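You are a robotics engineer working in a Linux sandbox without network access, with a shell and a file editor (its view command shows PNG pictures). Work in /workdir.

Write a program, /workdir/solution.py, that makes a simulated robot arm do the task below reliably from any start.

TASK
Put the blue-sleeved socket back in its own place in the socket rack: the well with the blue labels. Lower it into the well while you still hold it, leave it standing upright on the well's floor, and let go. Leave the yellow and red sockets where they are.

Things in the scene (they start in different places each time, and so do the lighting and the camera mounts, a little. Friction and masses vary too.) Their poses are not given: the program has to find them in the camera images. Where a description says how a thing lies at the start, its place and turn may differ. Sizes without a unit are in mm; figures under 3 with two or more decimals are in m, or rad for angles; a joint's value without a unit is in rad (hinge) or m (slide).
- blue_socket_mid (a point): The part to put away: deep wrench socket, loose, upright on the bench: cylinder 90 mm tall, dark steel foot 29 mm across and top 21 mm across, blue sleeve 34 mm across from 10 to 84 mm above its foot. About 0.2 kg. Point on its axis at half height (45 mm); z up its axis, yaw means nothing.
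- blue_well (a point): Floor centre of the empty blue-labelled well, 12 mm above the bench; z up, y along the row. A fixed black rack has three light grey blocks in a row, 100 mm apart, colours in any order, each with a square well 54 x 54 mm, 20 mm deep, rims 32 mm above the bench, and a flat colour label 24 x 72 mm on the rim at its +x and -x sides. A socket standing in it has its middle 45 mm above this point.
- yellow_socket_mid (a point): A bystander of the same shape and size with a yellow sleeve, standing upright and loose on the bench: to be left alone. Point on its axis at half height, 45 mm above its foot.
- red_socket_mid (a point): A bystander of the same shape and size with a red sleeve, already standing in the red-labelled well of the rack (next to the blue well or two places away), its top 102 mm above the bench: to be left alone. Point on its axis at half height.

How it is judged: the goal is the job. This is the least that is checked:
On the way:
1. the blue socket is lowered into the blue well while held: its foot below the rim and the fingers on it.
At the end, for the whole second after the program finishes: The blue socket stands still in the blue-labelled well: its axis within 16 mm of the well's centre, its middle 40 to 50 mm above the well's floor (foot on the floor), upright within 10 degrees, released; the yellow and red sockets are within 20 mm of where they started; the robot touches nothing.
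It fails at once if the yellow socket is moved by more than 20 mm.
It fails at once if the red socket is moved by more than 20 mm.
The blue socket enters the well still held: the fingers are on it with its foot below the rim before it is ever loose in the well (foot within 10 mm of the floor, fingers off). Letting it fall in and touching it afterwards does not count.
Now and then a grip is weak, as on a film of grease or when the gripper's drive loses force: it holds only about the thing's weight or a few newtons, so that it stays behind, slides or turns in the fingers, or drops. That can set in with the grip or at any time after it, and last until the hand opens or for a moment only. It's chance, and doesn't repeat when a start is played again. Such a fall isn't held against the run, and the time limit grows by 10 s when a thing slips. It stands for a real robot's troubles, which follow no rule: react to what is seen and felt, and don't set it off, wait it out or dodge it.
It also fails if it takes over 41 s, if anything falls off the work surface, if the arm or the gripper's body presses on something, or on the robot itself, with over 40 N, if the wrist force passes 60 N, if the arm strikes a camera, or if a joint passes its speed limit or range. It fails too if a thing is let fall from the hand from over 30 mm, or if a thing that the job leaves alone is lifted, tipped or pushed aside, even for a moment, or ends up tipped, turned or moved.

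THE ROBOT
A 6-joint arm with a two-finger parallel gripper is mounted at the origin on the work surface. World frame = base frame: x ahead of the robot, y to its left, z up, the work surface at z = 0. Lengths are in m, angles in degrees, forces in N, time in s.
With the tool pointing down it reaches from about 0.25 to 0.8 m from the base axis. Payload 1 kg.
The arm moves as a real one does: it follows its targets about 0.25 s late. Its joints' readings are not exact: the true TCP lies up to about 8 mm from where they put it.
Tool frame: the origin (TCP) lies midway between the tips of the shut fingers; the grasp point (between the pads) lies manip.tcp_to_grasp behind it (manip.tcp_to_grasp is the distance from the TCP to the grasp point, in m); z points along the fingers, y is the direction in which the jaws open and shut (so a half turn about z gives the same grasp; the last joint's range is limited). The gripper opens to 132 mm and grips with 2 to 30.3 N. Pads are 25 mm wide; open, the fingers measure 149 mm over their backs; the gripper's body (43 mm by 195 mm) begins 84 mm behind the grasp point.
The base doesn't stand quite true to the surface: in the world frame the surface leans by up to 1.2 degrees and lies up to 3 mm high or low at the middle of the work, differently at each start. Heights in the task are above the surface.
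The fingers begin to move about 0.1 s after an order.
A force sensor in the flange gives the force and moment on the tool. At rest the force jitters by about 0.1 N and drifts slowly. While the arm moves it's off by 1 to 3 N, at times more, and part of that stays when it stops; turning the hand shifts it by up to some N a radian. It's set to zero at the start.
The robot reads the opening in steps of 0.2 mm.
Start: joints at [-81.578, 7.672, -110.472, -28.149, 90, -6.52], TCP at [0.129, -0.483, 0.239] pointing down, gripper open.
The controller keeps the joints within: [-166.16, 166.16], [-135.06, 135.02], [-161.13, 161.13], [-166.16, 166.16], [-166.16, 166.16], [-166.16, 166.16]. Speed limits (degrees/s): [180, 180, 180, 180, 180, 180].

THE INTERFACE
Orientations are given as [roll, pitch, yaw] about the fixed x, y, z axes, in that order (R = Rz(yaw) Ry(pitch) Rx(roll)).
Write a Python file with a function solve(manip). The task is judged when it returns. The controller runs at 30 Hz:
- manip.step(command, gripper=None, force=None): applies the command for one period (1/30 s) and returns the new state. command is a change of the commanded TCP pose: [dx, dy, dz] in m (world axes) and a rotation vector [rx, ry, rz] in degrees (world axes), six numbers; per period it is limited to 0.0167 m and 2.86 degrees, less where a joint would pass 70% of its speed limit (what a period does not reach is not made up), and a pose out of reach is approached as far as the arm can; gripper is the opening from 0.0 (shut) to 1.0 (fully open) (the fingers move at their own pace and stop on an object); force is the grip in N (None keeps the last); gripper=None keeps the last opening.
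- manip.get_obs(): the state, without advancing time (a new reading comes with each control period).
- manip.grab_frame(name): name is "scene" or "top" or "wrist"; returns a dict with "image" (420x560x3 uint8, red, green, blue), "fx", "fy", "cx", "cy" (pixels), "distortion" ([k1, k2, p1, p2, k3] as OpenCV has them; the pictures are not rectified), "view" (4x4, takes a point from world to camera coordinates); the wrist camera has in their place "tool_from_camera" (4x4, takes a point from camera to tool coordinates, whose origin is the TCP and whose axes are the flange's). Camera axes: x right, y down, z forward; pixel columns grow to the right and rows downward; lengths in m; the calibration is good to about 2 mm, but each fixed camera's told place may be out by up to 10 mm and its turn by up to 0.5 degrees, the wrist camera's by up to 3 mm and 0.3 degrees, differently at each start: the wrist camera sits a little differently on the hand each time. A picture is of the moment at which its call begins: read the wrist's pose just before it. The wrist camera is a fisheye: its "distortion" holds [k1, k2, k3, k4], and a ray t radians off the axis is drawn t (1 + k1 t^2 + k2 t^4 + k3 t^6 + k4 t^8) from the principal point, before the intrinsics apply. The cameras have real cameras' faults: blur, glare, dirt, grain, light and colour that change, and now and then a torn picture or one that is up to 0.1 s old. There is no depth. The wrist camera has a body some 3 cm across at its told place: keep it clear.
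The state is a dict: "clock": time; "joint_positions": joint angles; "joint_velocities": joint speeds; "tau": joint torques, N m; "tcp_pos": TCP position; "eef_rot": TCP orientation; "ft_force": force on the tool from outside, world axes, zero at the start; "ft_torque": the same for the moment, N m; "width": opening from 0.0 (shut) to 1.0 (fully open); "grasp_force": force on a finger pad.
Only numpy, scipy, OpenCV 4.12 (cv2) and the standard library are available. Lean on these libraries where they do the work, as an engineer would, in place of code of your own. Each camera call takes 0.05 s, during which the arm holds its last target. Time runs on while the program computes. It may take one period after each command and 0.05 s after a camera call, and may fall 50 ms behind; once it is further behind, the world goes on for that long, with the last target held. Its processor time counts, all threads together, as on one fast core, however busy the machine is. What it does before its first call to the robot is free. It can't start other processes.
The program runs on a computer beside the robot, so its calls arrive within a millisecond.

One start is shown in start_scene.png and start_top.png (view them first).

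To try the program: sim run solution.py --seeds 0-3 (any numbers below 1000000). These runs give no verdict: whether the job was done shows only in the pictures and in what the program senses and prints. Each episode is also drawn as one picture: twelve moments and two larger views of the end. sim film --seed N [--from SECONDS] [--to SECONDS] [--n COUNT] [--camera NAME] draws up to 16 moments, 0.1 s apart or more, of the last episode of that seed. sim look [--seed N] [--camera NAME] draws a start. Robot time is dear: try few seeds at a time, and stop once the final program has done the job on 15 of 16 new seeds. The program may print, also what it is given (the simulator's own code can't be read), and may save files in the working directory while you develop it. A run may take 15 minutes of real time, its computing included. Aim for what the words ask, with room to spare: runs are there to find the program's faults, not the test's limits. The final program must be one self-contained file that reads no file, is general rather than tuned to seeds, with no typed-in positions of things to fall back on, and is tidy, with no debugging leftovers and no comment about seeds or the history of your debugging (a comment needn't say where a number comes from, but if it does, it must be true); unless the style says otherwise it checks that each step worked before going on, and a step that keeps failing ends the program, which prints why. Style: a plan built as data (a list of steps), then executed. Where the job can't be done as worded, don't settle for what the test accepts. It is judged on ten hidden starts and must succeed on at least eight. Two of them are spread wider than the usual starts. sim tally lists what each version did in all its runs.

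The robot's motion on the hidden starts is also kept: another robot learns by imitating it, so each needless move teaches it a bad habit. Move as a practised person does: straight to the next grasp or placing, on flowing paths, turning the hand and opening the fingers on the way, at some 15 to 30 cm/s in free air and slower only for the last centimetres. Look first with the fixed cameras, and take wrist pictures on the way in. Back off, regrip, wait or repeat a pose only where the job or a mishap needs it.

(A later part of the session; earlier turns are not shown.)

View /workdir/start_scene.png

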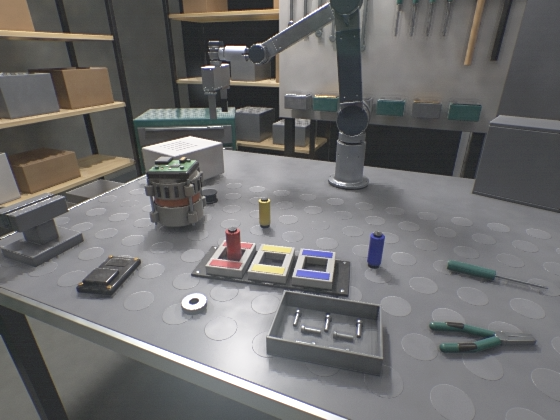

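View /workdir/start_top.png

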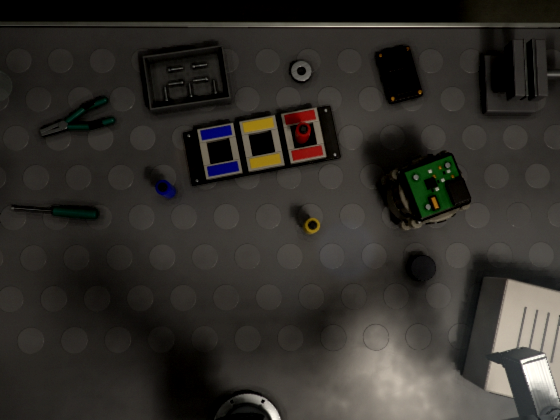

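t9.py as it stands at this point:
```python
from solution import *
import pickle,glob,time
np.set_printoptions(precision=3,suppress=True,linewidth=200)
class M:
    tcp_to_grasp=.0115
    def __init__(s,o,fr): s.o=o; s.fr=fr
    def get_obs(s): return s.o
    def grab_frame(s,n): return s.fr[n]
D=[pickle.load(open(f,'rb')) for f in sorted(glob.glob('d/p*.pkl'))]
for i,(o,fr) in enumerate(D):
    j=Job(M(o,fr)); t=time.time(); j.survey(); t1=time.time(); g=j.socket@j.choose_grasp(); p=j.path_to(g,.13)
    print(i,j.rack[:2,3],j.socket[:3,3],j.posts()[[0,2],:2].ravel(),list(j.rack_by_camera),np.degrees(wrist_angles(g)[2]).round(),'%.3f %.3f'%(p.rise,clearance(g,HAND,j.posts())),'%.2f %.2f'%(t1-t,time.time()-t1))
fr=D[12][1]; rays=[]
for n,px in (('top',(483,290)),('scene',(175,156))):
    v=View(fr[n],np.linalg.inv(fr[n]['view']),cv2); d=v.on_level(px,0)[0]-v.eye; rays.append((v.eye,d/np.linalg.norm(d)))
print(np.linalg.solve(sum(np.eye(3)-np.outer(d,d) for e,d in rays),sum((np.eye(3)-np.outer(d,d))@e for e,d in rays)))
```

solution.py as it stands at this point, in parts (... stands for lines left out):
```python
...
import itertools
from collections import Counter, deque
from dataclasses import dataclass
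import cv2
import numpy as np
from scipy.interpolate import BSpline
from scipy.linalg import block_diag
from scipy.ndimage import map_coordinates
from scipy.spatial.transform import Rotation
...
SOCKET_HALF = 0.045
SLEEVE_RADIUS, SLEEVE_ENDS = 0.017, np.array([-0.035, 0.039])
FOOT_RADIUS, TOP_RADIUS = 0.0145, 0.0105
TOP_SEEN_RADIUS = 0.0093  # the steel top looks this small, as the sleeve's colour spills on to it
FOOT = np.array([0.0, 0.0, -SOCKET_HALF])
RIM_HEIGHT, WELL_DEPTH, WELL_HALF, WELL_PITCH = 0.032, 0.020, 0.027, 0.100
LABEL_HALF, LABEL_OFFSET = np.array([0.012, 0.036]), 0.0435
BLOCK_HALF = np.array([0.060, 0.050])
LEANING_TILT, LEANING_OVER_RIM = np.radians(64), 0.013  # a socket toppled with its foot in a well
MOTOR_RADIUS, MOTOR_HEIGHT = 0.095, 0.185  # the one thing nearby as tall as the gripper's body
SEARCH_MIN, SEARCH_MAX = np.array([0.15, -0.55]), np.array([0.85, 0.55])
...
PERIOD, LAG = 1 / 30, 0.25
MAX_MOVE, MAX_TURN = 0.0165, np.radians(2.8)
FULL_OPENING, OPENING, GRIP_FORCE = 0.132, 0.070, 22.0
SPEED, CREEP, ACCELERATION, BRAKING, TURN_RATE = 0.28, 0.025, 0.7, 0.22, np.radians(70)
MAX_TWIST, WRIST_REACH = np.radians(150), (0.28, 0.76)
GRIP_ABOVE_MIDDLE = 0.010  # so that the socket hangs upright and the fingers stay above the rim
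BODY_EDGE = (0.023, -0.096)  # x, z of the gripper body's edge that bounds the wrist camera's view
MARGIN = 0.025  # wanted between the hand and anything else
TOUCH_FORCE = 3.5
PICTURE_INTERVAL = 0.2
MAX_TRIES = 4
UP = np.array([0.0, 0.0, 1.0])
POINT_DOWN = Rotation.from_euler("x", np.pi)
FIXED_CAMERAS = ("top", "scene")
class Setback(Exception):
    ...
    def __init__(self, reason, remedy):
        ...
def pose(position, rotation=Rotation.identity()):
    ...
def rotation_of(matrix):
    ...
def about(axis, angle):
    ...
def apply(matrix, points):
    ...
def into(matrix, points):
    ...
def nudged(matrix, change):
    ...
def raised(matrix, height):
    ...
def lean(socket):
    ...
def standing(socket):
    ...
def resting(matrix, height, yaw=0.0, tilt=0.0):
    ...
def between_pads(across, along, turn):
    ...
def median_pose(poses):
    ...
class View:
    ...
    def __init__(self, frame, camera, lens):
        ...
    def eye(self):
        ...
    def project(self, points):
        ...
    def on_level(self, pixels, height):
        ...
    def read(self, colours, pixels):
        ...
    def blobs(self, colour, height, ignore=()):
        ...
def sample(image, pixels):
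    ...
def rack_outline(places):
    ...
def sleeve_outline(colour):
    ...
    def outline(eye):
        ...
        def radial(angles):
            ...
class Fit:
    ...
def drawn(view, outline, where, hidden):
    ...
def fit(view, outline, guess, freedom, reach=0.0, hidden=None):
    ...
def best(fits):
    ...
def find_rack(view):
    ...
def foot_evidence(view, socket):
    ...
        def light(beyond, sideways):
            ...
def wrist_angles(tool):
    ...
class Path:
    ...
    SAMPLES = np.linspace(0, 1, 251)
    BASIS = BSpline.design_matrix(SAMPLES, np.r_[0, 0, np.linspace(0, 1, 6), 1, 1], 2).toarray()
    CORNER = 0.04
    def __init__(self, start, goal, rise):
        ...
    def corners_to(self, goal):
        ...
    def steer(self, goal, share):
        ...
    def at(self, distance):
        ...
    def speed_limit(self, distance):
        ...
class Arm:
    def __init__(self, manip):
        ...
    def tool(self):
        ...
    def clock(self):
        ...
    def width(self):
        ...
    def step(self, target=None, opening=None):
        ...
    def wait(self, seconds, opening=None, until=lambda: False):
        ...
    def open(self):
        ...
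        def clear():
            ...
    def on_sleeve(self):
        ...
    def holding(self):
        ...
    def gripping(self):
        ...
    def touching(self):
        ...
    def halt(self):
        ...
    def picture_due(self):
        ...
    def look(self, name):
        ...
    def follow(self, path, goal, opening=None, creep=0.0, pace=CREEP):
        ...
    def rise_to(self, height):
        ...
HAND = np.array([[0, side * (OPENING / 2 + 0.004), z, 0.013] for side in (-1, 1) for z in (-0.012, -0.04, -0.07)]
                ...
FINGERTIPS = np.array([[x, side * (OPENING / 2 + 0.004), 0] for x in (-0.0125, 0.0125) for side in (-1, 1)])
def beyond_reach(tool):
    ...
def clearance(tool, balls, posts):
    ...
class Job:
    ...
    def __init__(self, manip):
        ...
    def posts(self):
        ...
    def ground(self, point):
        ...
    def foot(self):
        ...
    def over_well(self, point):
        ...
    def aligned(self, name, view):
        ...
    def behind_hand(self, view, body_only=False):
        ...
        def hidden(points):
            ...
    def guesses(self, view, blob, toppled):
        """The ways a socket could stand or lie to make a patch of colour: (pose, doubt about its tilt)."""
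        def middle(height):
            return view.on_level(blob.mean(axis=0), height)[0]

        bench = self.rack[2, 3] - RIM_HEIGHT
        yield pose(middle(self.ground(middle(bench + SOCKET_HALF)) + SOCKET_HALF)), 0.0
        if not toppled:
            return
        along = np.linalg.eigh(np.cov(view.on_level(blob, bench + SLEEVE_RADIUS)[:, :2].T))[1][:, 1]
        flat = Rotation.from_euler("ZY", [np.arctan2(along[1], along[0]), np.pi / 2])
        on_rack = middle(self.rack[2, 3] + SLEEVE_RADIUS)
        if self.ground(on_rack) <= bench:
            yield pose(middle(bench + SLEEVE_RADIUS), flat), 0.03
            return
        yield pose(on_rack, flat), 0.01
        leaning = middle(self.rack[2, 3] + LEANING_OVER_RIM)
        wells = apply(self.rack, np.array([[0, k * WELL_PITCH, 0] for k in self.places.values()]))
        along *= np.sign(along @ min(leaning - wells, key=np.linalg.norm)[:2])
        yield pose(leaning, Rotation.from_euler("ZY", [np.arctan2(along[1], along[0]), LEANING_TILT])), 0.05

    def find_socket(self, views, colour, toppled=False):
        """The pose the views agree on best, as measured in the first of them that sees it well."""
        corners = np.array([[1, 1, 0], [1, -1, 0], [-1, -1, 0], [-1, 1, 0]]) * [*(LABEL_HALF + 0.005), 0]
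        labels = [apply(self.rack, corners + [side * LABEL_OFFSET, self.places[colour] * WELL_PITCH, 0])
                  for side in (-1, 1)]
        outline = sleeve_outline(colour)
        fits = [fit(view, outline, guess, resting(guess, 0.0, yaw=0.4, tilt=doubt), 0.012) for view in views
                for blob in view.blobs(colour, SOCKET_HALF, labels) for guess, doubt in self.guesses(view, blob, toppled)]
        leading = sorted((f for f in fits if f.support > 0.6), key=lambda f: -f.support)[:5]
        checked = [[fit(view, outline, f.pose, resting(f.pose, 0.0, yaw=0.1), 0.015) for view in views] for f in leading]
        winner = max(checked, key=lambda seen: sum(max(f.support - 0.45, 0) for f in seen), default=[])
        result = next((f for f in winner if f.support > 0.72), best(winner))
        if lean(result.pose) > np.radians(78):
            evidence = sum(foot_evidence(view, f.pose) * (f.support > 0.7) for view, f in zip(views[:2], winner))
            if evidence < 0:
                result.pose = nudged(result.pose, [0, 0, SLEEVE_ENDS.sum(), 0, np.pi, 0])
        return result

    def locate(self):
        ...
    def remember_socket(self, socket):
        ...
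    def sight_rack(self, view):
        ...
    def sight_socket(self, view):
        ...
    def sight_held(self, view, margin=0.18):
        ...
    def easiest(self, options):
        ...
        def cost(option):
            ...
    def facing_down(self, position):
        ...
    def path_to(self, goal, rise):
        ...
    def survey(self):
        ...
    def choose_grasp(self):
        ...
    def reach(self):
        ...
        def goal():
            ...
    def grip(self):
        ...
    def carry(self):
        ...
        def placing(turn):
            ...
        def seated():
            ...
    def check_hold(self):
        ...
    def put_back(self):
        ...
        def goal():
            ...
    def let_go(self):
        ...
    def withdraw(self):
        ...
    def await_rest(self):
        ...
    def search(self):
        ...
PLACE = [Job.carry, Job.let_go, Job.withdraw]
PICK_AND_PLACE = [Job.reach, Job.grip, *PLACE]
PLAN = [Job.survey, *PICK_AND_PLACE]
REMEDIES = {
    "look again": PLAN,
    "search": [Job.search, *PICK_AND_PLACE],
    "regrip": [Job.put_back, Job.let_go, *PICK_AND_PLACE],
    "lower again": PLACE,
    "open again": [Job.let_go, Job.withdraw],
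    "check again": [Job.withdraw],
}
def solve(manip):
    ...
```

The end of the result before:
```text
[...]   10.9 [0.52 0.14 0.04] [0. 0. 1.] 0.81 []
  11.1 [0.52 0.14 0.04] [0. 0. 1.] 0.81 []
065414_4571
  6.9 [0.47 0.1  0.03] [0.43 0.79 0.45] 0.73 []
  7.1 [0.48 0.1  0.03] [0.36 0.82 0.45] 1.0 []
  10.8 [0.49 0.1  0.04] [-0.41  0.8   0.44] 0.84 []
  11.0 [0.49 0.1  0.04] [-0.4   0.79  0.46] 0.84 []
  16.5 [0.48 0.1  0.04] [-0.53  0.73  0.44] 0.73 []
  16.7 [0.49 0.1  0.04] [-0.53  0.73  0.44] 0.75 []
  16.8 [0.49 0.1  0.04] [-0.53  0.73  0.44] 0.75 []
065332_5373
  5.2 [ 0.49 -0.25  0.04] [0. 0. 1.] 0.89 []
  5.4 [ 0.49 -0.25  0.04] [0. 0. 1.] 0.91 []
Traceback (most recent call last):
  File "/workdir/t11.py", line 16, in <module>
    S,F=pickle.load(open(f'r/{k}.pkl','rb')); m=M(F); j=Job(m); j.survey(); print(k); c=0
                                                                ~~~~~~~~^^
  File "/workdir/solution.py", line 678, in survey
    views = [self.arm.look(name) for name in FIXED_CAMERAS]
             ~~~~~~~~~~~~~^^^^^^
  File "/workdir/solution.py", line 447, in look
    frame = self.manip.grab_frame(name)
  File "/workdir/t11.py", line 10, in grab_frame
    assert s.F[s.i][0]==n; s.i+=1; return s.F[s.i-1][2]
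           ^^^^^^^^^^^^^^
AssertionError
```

```bash
cd /workdir; python3 - <<'E'
s=open('solution.py').read()
def between(a,b,new):
    global s
    i=s.index(a); j=s.index(b,i)
    s=s[:i]+new+s[j:]
between("        on_rack = middle(","    def find_socket",'''        on_rack = middle(self.rack[2, 3] + LEANING_OVER_RIM)
        wells = apply(self.rack, np.array([[0, k * WELL_PITCH, 0] for k in self.places.values()]))
        off_centre = min((on_rack - wells)[:, :2], key=np.linalg.norm)
        if self.ground(on_rack) <= bench:
            yield pose(middle(bench + SLEEVE_RADIUS), flat), 0.03
        elif 0.005 < np.linalg.norm(off_centre) < 0.030:  # too far to one side to bridge the well
            x, y = along * np.sign(along @ off_centre)
            yield pose(on_rack, Rotation.from_euler("ZY", [np.arctan2(y, x), LEANING_TILT])), 0.05
        else:
            yield pose(middle(self.rack[2, 3] + SLEEVE_RADIUS), flat), 0.03

''')
open('solution.py','w').write(s)
E
OMP_NUM_THREADS=1 python3 t11.py 065732_4672 065723_4571 065414_4571; OMP_NUM_THREADS=1 python3 t9.py | head -5; wc -l solution.py; cat solution.py rec.py > dev.py; sim run dev.py --seeds 12-19
```

```text
065732_4672
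  8.6 [ 0.52 -0.02  0.04] [ 0.36 -0.81  0.47] 0.89 []
  9.3 [ 0.52 -0.02  0.04] [ 0.37 -0.81  0.45] 0.95 []
  9.5 [ 0.52 -0.02  0.04] [ 0.37 -0.81  0.46] 0.91 []
  9.7 [ 0.52 -0.02  0.04] [ 0.36 -0.81  0.47] 0.89 []
  9.9 [ 0.52 -0.02  0.04] [ 0.36 -0.81  0.47] 0.91 []
  10.1 [ 0.52 -0.02  0.04] [ 0.37 -0.81  0.46] 0.93 []
  10.3 [ 0.52 -0.02  0.04] [ 0.36 -0.81  0.47] 0.93 []
  10.4 [ 0.52 -0.02  0.04] [ 0.36 -0.81  0.46] 0.91 []
065723_4571
  7.0 [0.49 0.1  0.03] [0.24 0.87 0.42] 0.93 []
  7.1 [0.5  0.1  0.03] [0.23 0.88 0.42] 0.87 []
065414_4571
  6.9 [0.47 0.1  0.03] [0.43 0.79 0.45] 0.73 []
  7.1 [0.48 0.1  0.03] [0.36 0.82 0.45] 1.0 []
  10.8 [0.49 0.1  0.04] [-0.41  0.8   0.44] 0.84 []
  11.0 [0.49 0.1  0.04] [-0.4   0.79  0.46] 0.84 []
  16.5 [0.48 0.1  0.04] [-0.53  0.73  0.44] 0.73 []
  16.7 [0.49 0.1  0.04] [-0.53  0.73  0.44] 0.75 []
  16.8 [0.49 0.1  0.04] [-0.53  0.73  0.44] 0.75 []
0 [0.55  0.119] [ 0.503 -0.123  0.045] [ 0.384  0.136  0.588 -0.438] ['top', 'scene'] -0.0 0.130 0.138 0.25 0.00
1 [ 0.591 -0.206] [0.516 0.002 0.045] [ 0.447 -0.119  0.567 -0.416] ['top', 'scene'] -0.0 0.130 0.068 0.24 0.01
2 [0.597 0.084] [0.435 0.192 0.045] [ 0.439 -0.126  0.603 -0.416] ['top', 'scene'] -0.0 0.130 0.130 0.26 0.01
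3 [ 0.629 -0.022] [ 0.48  -0.137  0.045] [ 0.44   0.091  0.633 -0.487] ['top', 'scene'] -0.0 0.130 0.100 0.24 0.00
4 [0.629 0.252] [0.506 0.128 0.045] [ 0.446 -0.146  0.615 -0.423] ['top', 'scene'] -0.0 0.130 0.051 0.24 0.01
920 solution.py
seed 12: ran (31.97 s, 0.19 s of it while the program computed)
  peaks (forces smoothed over 0.04 s; joint_speed as a share of its limit): {'wrist_N': 16.56, 'joint_speed': 0.26}
  printed:
    6.8 seated foot [  2.2  -0.4 -25. ] slid [-0.3  0.   6. ] gripped [-0.2 -1.8  2. ] F [-2.   6.8 12. ] clear 97
    8.2 locate [606.1  30.   55.7] [ 0.   0.  57.3] 0.75
    8.2 s, withdraw: the socket does not stand in the well
    9.0 locate [606.1  30.   55.7] [ 0.   0.  57.3] 0.73
    9.1 locate [585.5  19.   55.7] [ 0.   0.  57.3] 0.72
    9.3 locate [585.3  19.1  55.7] [ 0.   0.  57.3] 0.72
    12.6 seated foot [  2.4   0.2 -20.5] slid [-0.3  0.3  6.3] gripped [ 1.5 -0.3 -5. ] F [-1.7  9.2 13.9] clear 94
    14.0 locate [604.1  32.4  55.7] [ 0.   0.  57.3] 0.7
    14.0 s, withdraw: the socket does not stand in the well
    14.8 locate [581.1  20.1  55.7] [ 0.   0.  57.3] 0.67
    15.0 locate [578.8  20.8  43.7] [ 0.   0.  57.3] 0.67
    15.1 locate [590.3  27.5  43.7] [ 0.   0.  57.3] 0.66
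    15.3 locate [577.4  27.1  43.7] [ 0.   0.  57.3] 0.69
    15.5 locate [604.2  32.5  55.7] [ 0.   0.  57.3] 0.68
    15.7 locate [604.2  32.5  55.7] [ 0.   0.  57.3] 0.68
    15.9 locate [577.1  26.8  43.7] [ 0.   0.  57.3] 0.69
    16.1 locate [576.6  26.3  43.7] [ 0.   0.  57.3] 0.71
    16.2 locate [576.1  26.6  43.7] [ 0.   0.  57.3] 0.69
    16.4 locate [575.   26.6  43.7] [ 0.   0.  57.3] 0.69
    16.6 locate [575.4  26.7  43.7] [ 0.   0.  57.3] 0.69
    16.8 locate [581.1  20.6  55.7] [ 0.   0.  57.3] 0.69
    17.0 locate [575.7  26.7  43.7] [ 0.   0.  57.3] 0.69
    17.2 locate [576.5  26.7  43.7] [ 0.   0.  57.3] 0.69
    17.3 locate [577.2  27.   43.7] [ 0.   0.  57.3] 0.71
    17.5 locate [576.2  26.7  43.7] [ 0.   0.  57.3] 0.69
    17.7 locate [576.   26.7  43.7] [ 0.   0.  57.3] 0.69
    17.9 locate [604.3  32.5  55.7] [ 0.   0.  57.3] 0.68
    18.1 locate [576.   26.5  43.7] [ 0.   0.  57.3] 0.69
    18.3 locate [575.   26.7  43.7] [ 0.   0.  57.3] 0.67
    18.4 locate [574.9  26.7  43.7] [ 0.   0.  57.3] 0.67
    18.6 locate [575.8  26.6  43.7] [ 0.   0.  57.3] 0.67
    18.7 s, search: the socket is not seen at rest anywhere
    19.1 locate [576.3  25.9  43.7] [ 0.   0.  57.3] 0.71
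    19.3 locate [576.9  26.9  43.7] [ 0.   0.  57.3] 0.71
    22.7 seated foot [  2.3   0.2 -20.2] slid [0. 0. 0.] gripped [  0.7  -0.4 -11.8] F [-1.7  9.4 14. ] clear 87
    24.1 locate [605.7  31.3  55.9] [ 0.   0.  57.3] 0.75
    24.1 s, withdraw: the socket does not stand in the well
    24.9 locate [632.9  40.4  75.9] [ 0.   0.  57.3] 0.64
    25.1 locate [590.8  21.8  75.9] [ 0.   0.  57.3] 0.72
    25.3 locate [605.7  31.4  55.9] [ 0.   0.  57.3] 0.7
    25.4 locate [590.7  21.8  75.9] [ 0.   0.  57.3] 0.65
    25.6 locate [632.9  40.4  75.9] [ 0.   0.  57.3] 0.64
    25.8 locate [590.8  21.8  75.9] [ 0.   0.  57.3] 0.68
    26.0 locate [605.7  31.4  55.9] [ 0.   0.  57.3] 0.73
    26.2 locate [605.7  31.4  55.9] [ 0.   0.  57.3] 0.73
    29.3 seated foot [  2.1   0.2 -15.4] slid [0. 0. 0.] gripped [ 0.1  0.4 -4.7] F [-1.7  8.8 12.9] clear 93
      final [(array([0. , 1.2]), 0.75), (array([-0. ,  0.3]), 0.61)]
    30.7 s: the blue socket stands in its well.
    rec 070119_6556 max|j6| 8
seed 13: ran (20.11 s, 0.64 s of it while the program computed)
  peaks (forces smoothed over 0.04 s; joint_speed as a share of its limit): {'wrist_N': 6.05, 'joint_speed': 0.32}
  printed:
    4.2 s, carry: the socket slides in the fingers
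    8.5 seated foot [  1.5   1.1 -28.6] slid [0. 0. 0.] gripped [ 0.3 -0.1 -1.5] F [-1.8  5.4  5.6] clear 25
    10.0 locate [650.9 -29.2  54.1] [ 0.   0.  57.3] 0.68
    10.0 s, withdraw: the socket is not to be seen
    10.5 locate [651.1 -29.3  54.1] [ 0.   0.  57.3] 0.7
    10.5 s, withdraw: the socket does not stand in the well
    11.3 locate [612.  -45.   42.1] [ 0.   0.  57.3] 0.68
    11.5 locate [651.4 -29.2  54.1] [ 0.   0.  57.3] 0.7
    11.7 locate [651.1 -29.2  54.1] [ 0.   0.  57.3] 0.7
    12.6 s, reach: the wrist camera does not see the socket
    13.7 locate [612.2 -44.5  41.1] [ 0.   0.  57.3] 0.7
    13.8 locate [651.2 -28.7  53.1] [ 0.   0.  57.3] 0.7
    14.0 locate [651.2 -28.6  53.1] [ 0.   0.  57.3] 0.7
    14.5 s, reach: the wrist camera does not see the socket
    15.6 locate [633.6 -37.1  53.1] [ 0.   0.  57.3] 0.71
    15.8 locate [650.8 -28.8  53.1] [ 0.   0.  57.3] 0.68
    16.1 locate [651.5 -28.6  53.1] [ 0.   0.  57.3] 0.7
    16.3 locate [651.3 -28.7  53.1] [ 0.   0.  57.3] 0.7
    16.8 s, reach: the wrist camera does not see the socket
    17.8 locate [633.7 -37.1  53.1] [ 0.   0.  57.3] 0.71
    18.1 locate [651.1 -28.7  53.1] [ 0.   0.  57.3] 0.7
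    18.2 locate [651.2 -28.7  53.1] [ 0.   0.  57.3] 0.7
    18.7 s, reach: the wrist camera does not see the socket
    Giving up: reach failed 4 times.
    rec 070044_4836 max|j6| 56
seed 14: ran (20.42 s, 0.28 s of it while the program computed)
  peaks (forces smoothed over 0.04 s; joint_speed as a share of its limit): {'wrist_N': 18.84, 'joint_speed': 0.22}
  printed:
    7.9 seated foot [  2.1  -2.  -23.3] slid [0. 0. 0.] gripped [-0.3 -0.9  1.4] F [-1.7  8.8 15.2] clear 27
    9.4 locate [547.5 -77.7  52.8] [ 0.   0.  57.3] 0.77
    9.4 s, withdraw: the socket does not stand in the well
    10.1 locate [547.1 -77.6  52.8] [ 0.   0.  57.3] 0.75
    10.3 locate [547.2 -77.3  52.8] [ 0.   0.  57.3] 0.68
    10.5 locate [547.  -77.6  52.8] [ 0.   0.  57.3] 0.73
    10.7 locate [529.  -85.3  40.8] [ 0.   0.  57.3] 0.66
    10.8 locate [547.4 -77.6  52.8] [ 0.   0.  57.3] 0.75
    11.0 locate [546.9 -77.7  52.8] [ 0.   0.  57.3] 0.7
    11.7 s, reach: the wrist camera does not see the socket
    12.7 locate [ 485.3 -105.7   40.7] [ 0.   0.  57.3] 0.71
    12.9 locate [ 485.  -105.6   40.7] [ 0.   0.  57.3] 0.74
    14.1 locate [546.8 -77.4  52.7] [ 0.   0.  57.3] 0.73
    14.3 locate [532.6 -87.6  52.7] [ 0.   0.  57.3] 0.72
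    14.5 locate [532.3 -87.3  52.7] [ 0.   0.  57.3] 0.72
    17.7 seated foot [  2.4  -1.2 -13.5] slid [0. 0. 0.] gripped [ 1.1  0.4 -2.4] F [-2.3 10.9 15.5] clear 29
      final [(array([0.3, 1.3]), 0.77), (array([1. , 1.1]), 0.71)]
    19.0 s: the blue socket stands in its well.
    rec 070035_7549 max|j6| 8
seed 15: stopped at 51.00 s: out of time (51.0 s, 0.22 s of it while the program computed)
  peaks (forces smoothed over 0.04 s; joint_speed as a share of its limit): {'wrist_N': 8.9, 'joint_speed': 0.61}
  printed:
    6.3 seated foot [  2.9  -0.1 -26.5] slid [0. 0. 0.] gripped [-1.  -4.3  3.3] F [-1.8  4.7  9.5] clear 26
    7.8 locate [599.3 -42.8  47.9] [-53.2 -21.3   0. ] 0.77
    7.8 s, withdraw: the socket does not stand in the well
    8.5 locate [599.3 -42.7  47.9] [-53.2 -21.3   0. ] 0.77
    8.7 locate [599.3 -42.7  47.9] [-53.2 -21.3   0.2] 0.77
    12.3 s, grip: the fingers stopped 21 mm apart, not on the sleeve
    13.9 locate [607.8 -36.1  55.9] [ 0.   0.  57.3] 0.83
    14.1 locate [608.7 -36.1  55.9] [ 0.   0.  57.3] 0.81
    15.4 locate [595.9 -36.4  47.9] [-53.6 -20.3   0.3] 0.84
    15.6 locate [608.1 -32.1  43.9] [49.1 18.4 23.2] 0.77
    15.8 locate [595.8 -36.4  47.9] [-53.6 -20.4   0.3] 0.84
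    16.0 locate [595.8 -36.4  47.9] [-53.6 -20.3   0.3] 0.84
    20.0 s, grip: the fingers stopped 26 mm apart, not on the sleeve
    21.7 locate [604.8 -33.8  55.3] [ 0.   0.  57.3] 0.85
    21.9 locate [604.2 -33.8  55.3] [ 0.   0.  57.3] 0.78
    23.1 locate [605.6 -30.2  43.3] [49.7 17.3 22.7] 0.7
    23.3 locate [605.9 -30.2  43.3] [49.4 17.6 23. ] 0.7
    29.6 seated foot [ -3.7  -1.7 -26.7] slid [0. 0. 0.] gripped [-3.  -4.5  3.4] F [-2.4 -2.7 -2.5] clear 37
    31.1 locate [573.8 -43.6  44.3] [49.7 17.9 22.2] 0.93
    31.1 s, withdraw: the socket does not stand in the well
    31.8 locate [573.9 -43.5  44.3] [49.7 18.  22.2] 0.91
    32.0 locate [573.8 -43.6  44.3] [49.7 17.9 22.2] 0.93
    33.5 locate [574.  -43.8  44.3] [49.  17.9 23.8] 0.93
    33.6 locate [574.2 -43.7  44.3] [48.9 17.9 23.9] 0.93
    36.6 s, grip: the fingers stopped 31 mm apart, not on the sleeve
    38.3 locate [593.4 -41.5  41.8] [50.8 14.  22.4] 0.75
    38.5 locate [576.3 -42.9  41.8] [49.5 18.2 22.5] 0.95
    38.6 locate [593.4 -41.5  41.8] [50.8 14.  22.4] 0.73
    38.8 locate [576.4 -42.8  41.8] [49.5 18.2 22.3] 0.95
    39.0 locate [593.  -41.6  41.8] [50.8 14.2 22.4] 0.73
    39.2 locate [576.4 -43.1  41.8] [49.6 17.9 22.4] 0.93
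    39.4 locate [593.  -41.5  41.8] [50.8 14.2 22.4] 0.75
    39.6 locate [593.  -41.6  41.8] [50.8 14.1 22.5] 0.75
    46.0 seated foot [ -4.8  -2.5 -26.1] slid [0. 0. 0.] gripped [-9.7 -2.5  2.2] F [-2.6 -2.9 -2.8] clear 32
    47.5 locate [615.1 -34.3  44.7] [47.6 20.7 24.3] 0.91
    47.5 s, withdraw: the socket does not stand in the well
    48.2 locate [615.6 -33.9  44.7] [47.7 20.8 23.9] 0.86
    48.4 locate [615.6 -33.9  44.7] [47.7 20.8 23.9] 0.86
    49.9 locate [621.4 -33.2  44.7] [45.5 23.6 25.6] 0.68
    50.0 locate [621.8 -32.3  44.7] [43.8 25.  27.2] 0.68
    50.2 locate [622.1 -31.4  44.7] [43.6 25.1 27.4] 0.68
    50.4 locate [622.8 -31.3  44.7] [44.3 25.1 26.2] 0.64
    50.6 locate [622.5 -32.3  44.7] [44.7 23.8 26.8] 0.61
    50.8 locate [622.6 -32.4  44.7] [44.9 23.4 26.8] 0.64
    rec 070132_5136 max|j6| 33
seed 16: ran (10.1 s, 0.22 s of it while the program computed)
  peaks (forces smoothed over 0.04 s; joint_speed as a share of its limit): {'wrist_N': 17.73, 'joint_speed': 0.26}
  printed:
    7.4 seated foot [  2.6  -1.7 -22.9] slid [0. 0. 0.] gripped [ 0.4 -2.2  0. ] F [-1.5 11.3 15. ] clear 68
      final [(array([ 3.7, -2.6]), 0.78), (array([ 2.2, -2.2]), 0.8)]
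    8.8 s: the blue socket stands in its well.
    rec 070055_4405 max|j6| 8
seed 17: ran (10.34 s, 0.19 s of it while the program computed)
  peaks (forces smoothed over 0.04 s; joint_speed as a share of its limit): {'wrist_N': 11.03, 'joint_speed': 0.31}
  printed:
    3.6 s, carry: the grip weakened
    7.7 seated foot [  2.7  -0.9 -22.2] slid [0. 0. 0.] gripped [-0.3 -1.9 -0.1] F [-1.7  7.  11.1] clear 27
      final [(array([ 4.8, -2.5]), 0.78), (array([ 4.6, -2.4]), 0.76)]
    9.0 s: the blue socket stands in its well.
    rec 070109_4537 max|j6| 15
seed 18: ran (8.43 s, 0.18 s of it while the program computed)
  peaks (forces smoothed over 0.04 s; joint_speed as a share of its limit): {'wrist_N': 14.4, 'joint_speed': 0.23}
  printed:
    5.8 seated foot [  2.3  -0.1 -25. ] slid [0. 0. 0.] gripped [-0.7 -1.2  3.8] F [-1.2  4.  12.1] clear 91
      final [(array([ 3.7, -0.8]), 0.8), (array([ 3.4, -1. ]), 0.79)]
    7.1 s: the blue socket stands in its well.
    rec 070113_5594 max|j6| 7
seed 19: ran (8.87 s, 0.2 s of it while the program computed)
  peaks (forces smoothed over 0.04 s; joint_speed as a share of its limit): {'wrist_N': 13.29, 'joint_speed': 0.28}
  printed:
    6.2 seated foot [  2.3   0.1 -27.3] slid [0. 0. 0.] gripped [-3.4  1.   7.8] F [-2.6  8.1 12. ] clear 94
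      final [(array([3.1, 3.5]), 0.8), (array([3.6, 3.4]), 0.84)]
    7.6 s: the blue socket stands in its well.
    rec 070124_6751 max|j6| 9
seed 12 drawn, picture: /workdir/pics/film_49_12.png
seed 13 drawn, picture: /workdir/pics/film_49_13.png
seed 14 drawn, picture: /workdir/pics/film_49_14.png
seed 15 drawn, picture: /workdir/pics/film_49_15.png
seed 16 drawn, picture: /workdir/pics/film_49_16.png
seed 17 drawn, picture: /workdir/pics/film_49_17.png
seed 18 drawn, picture: /workdir/pics/film_49_18.png
seed 19 drawn, picture: /workdir/pics/film_49_19.png
8 run
```

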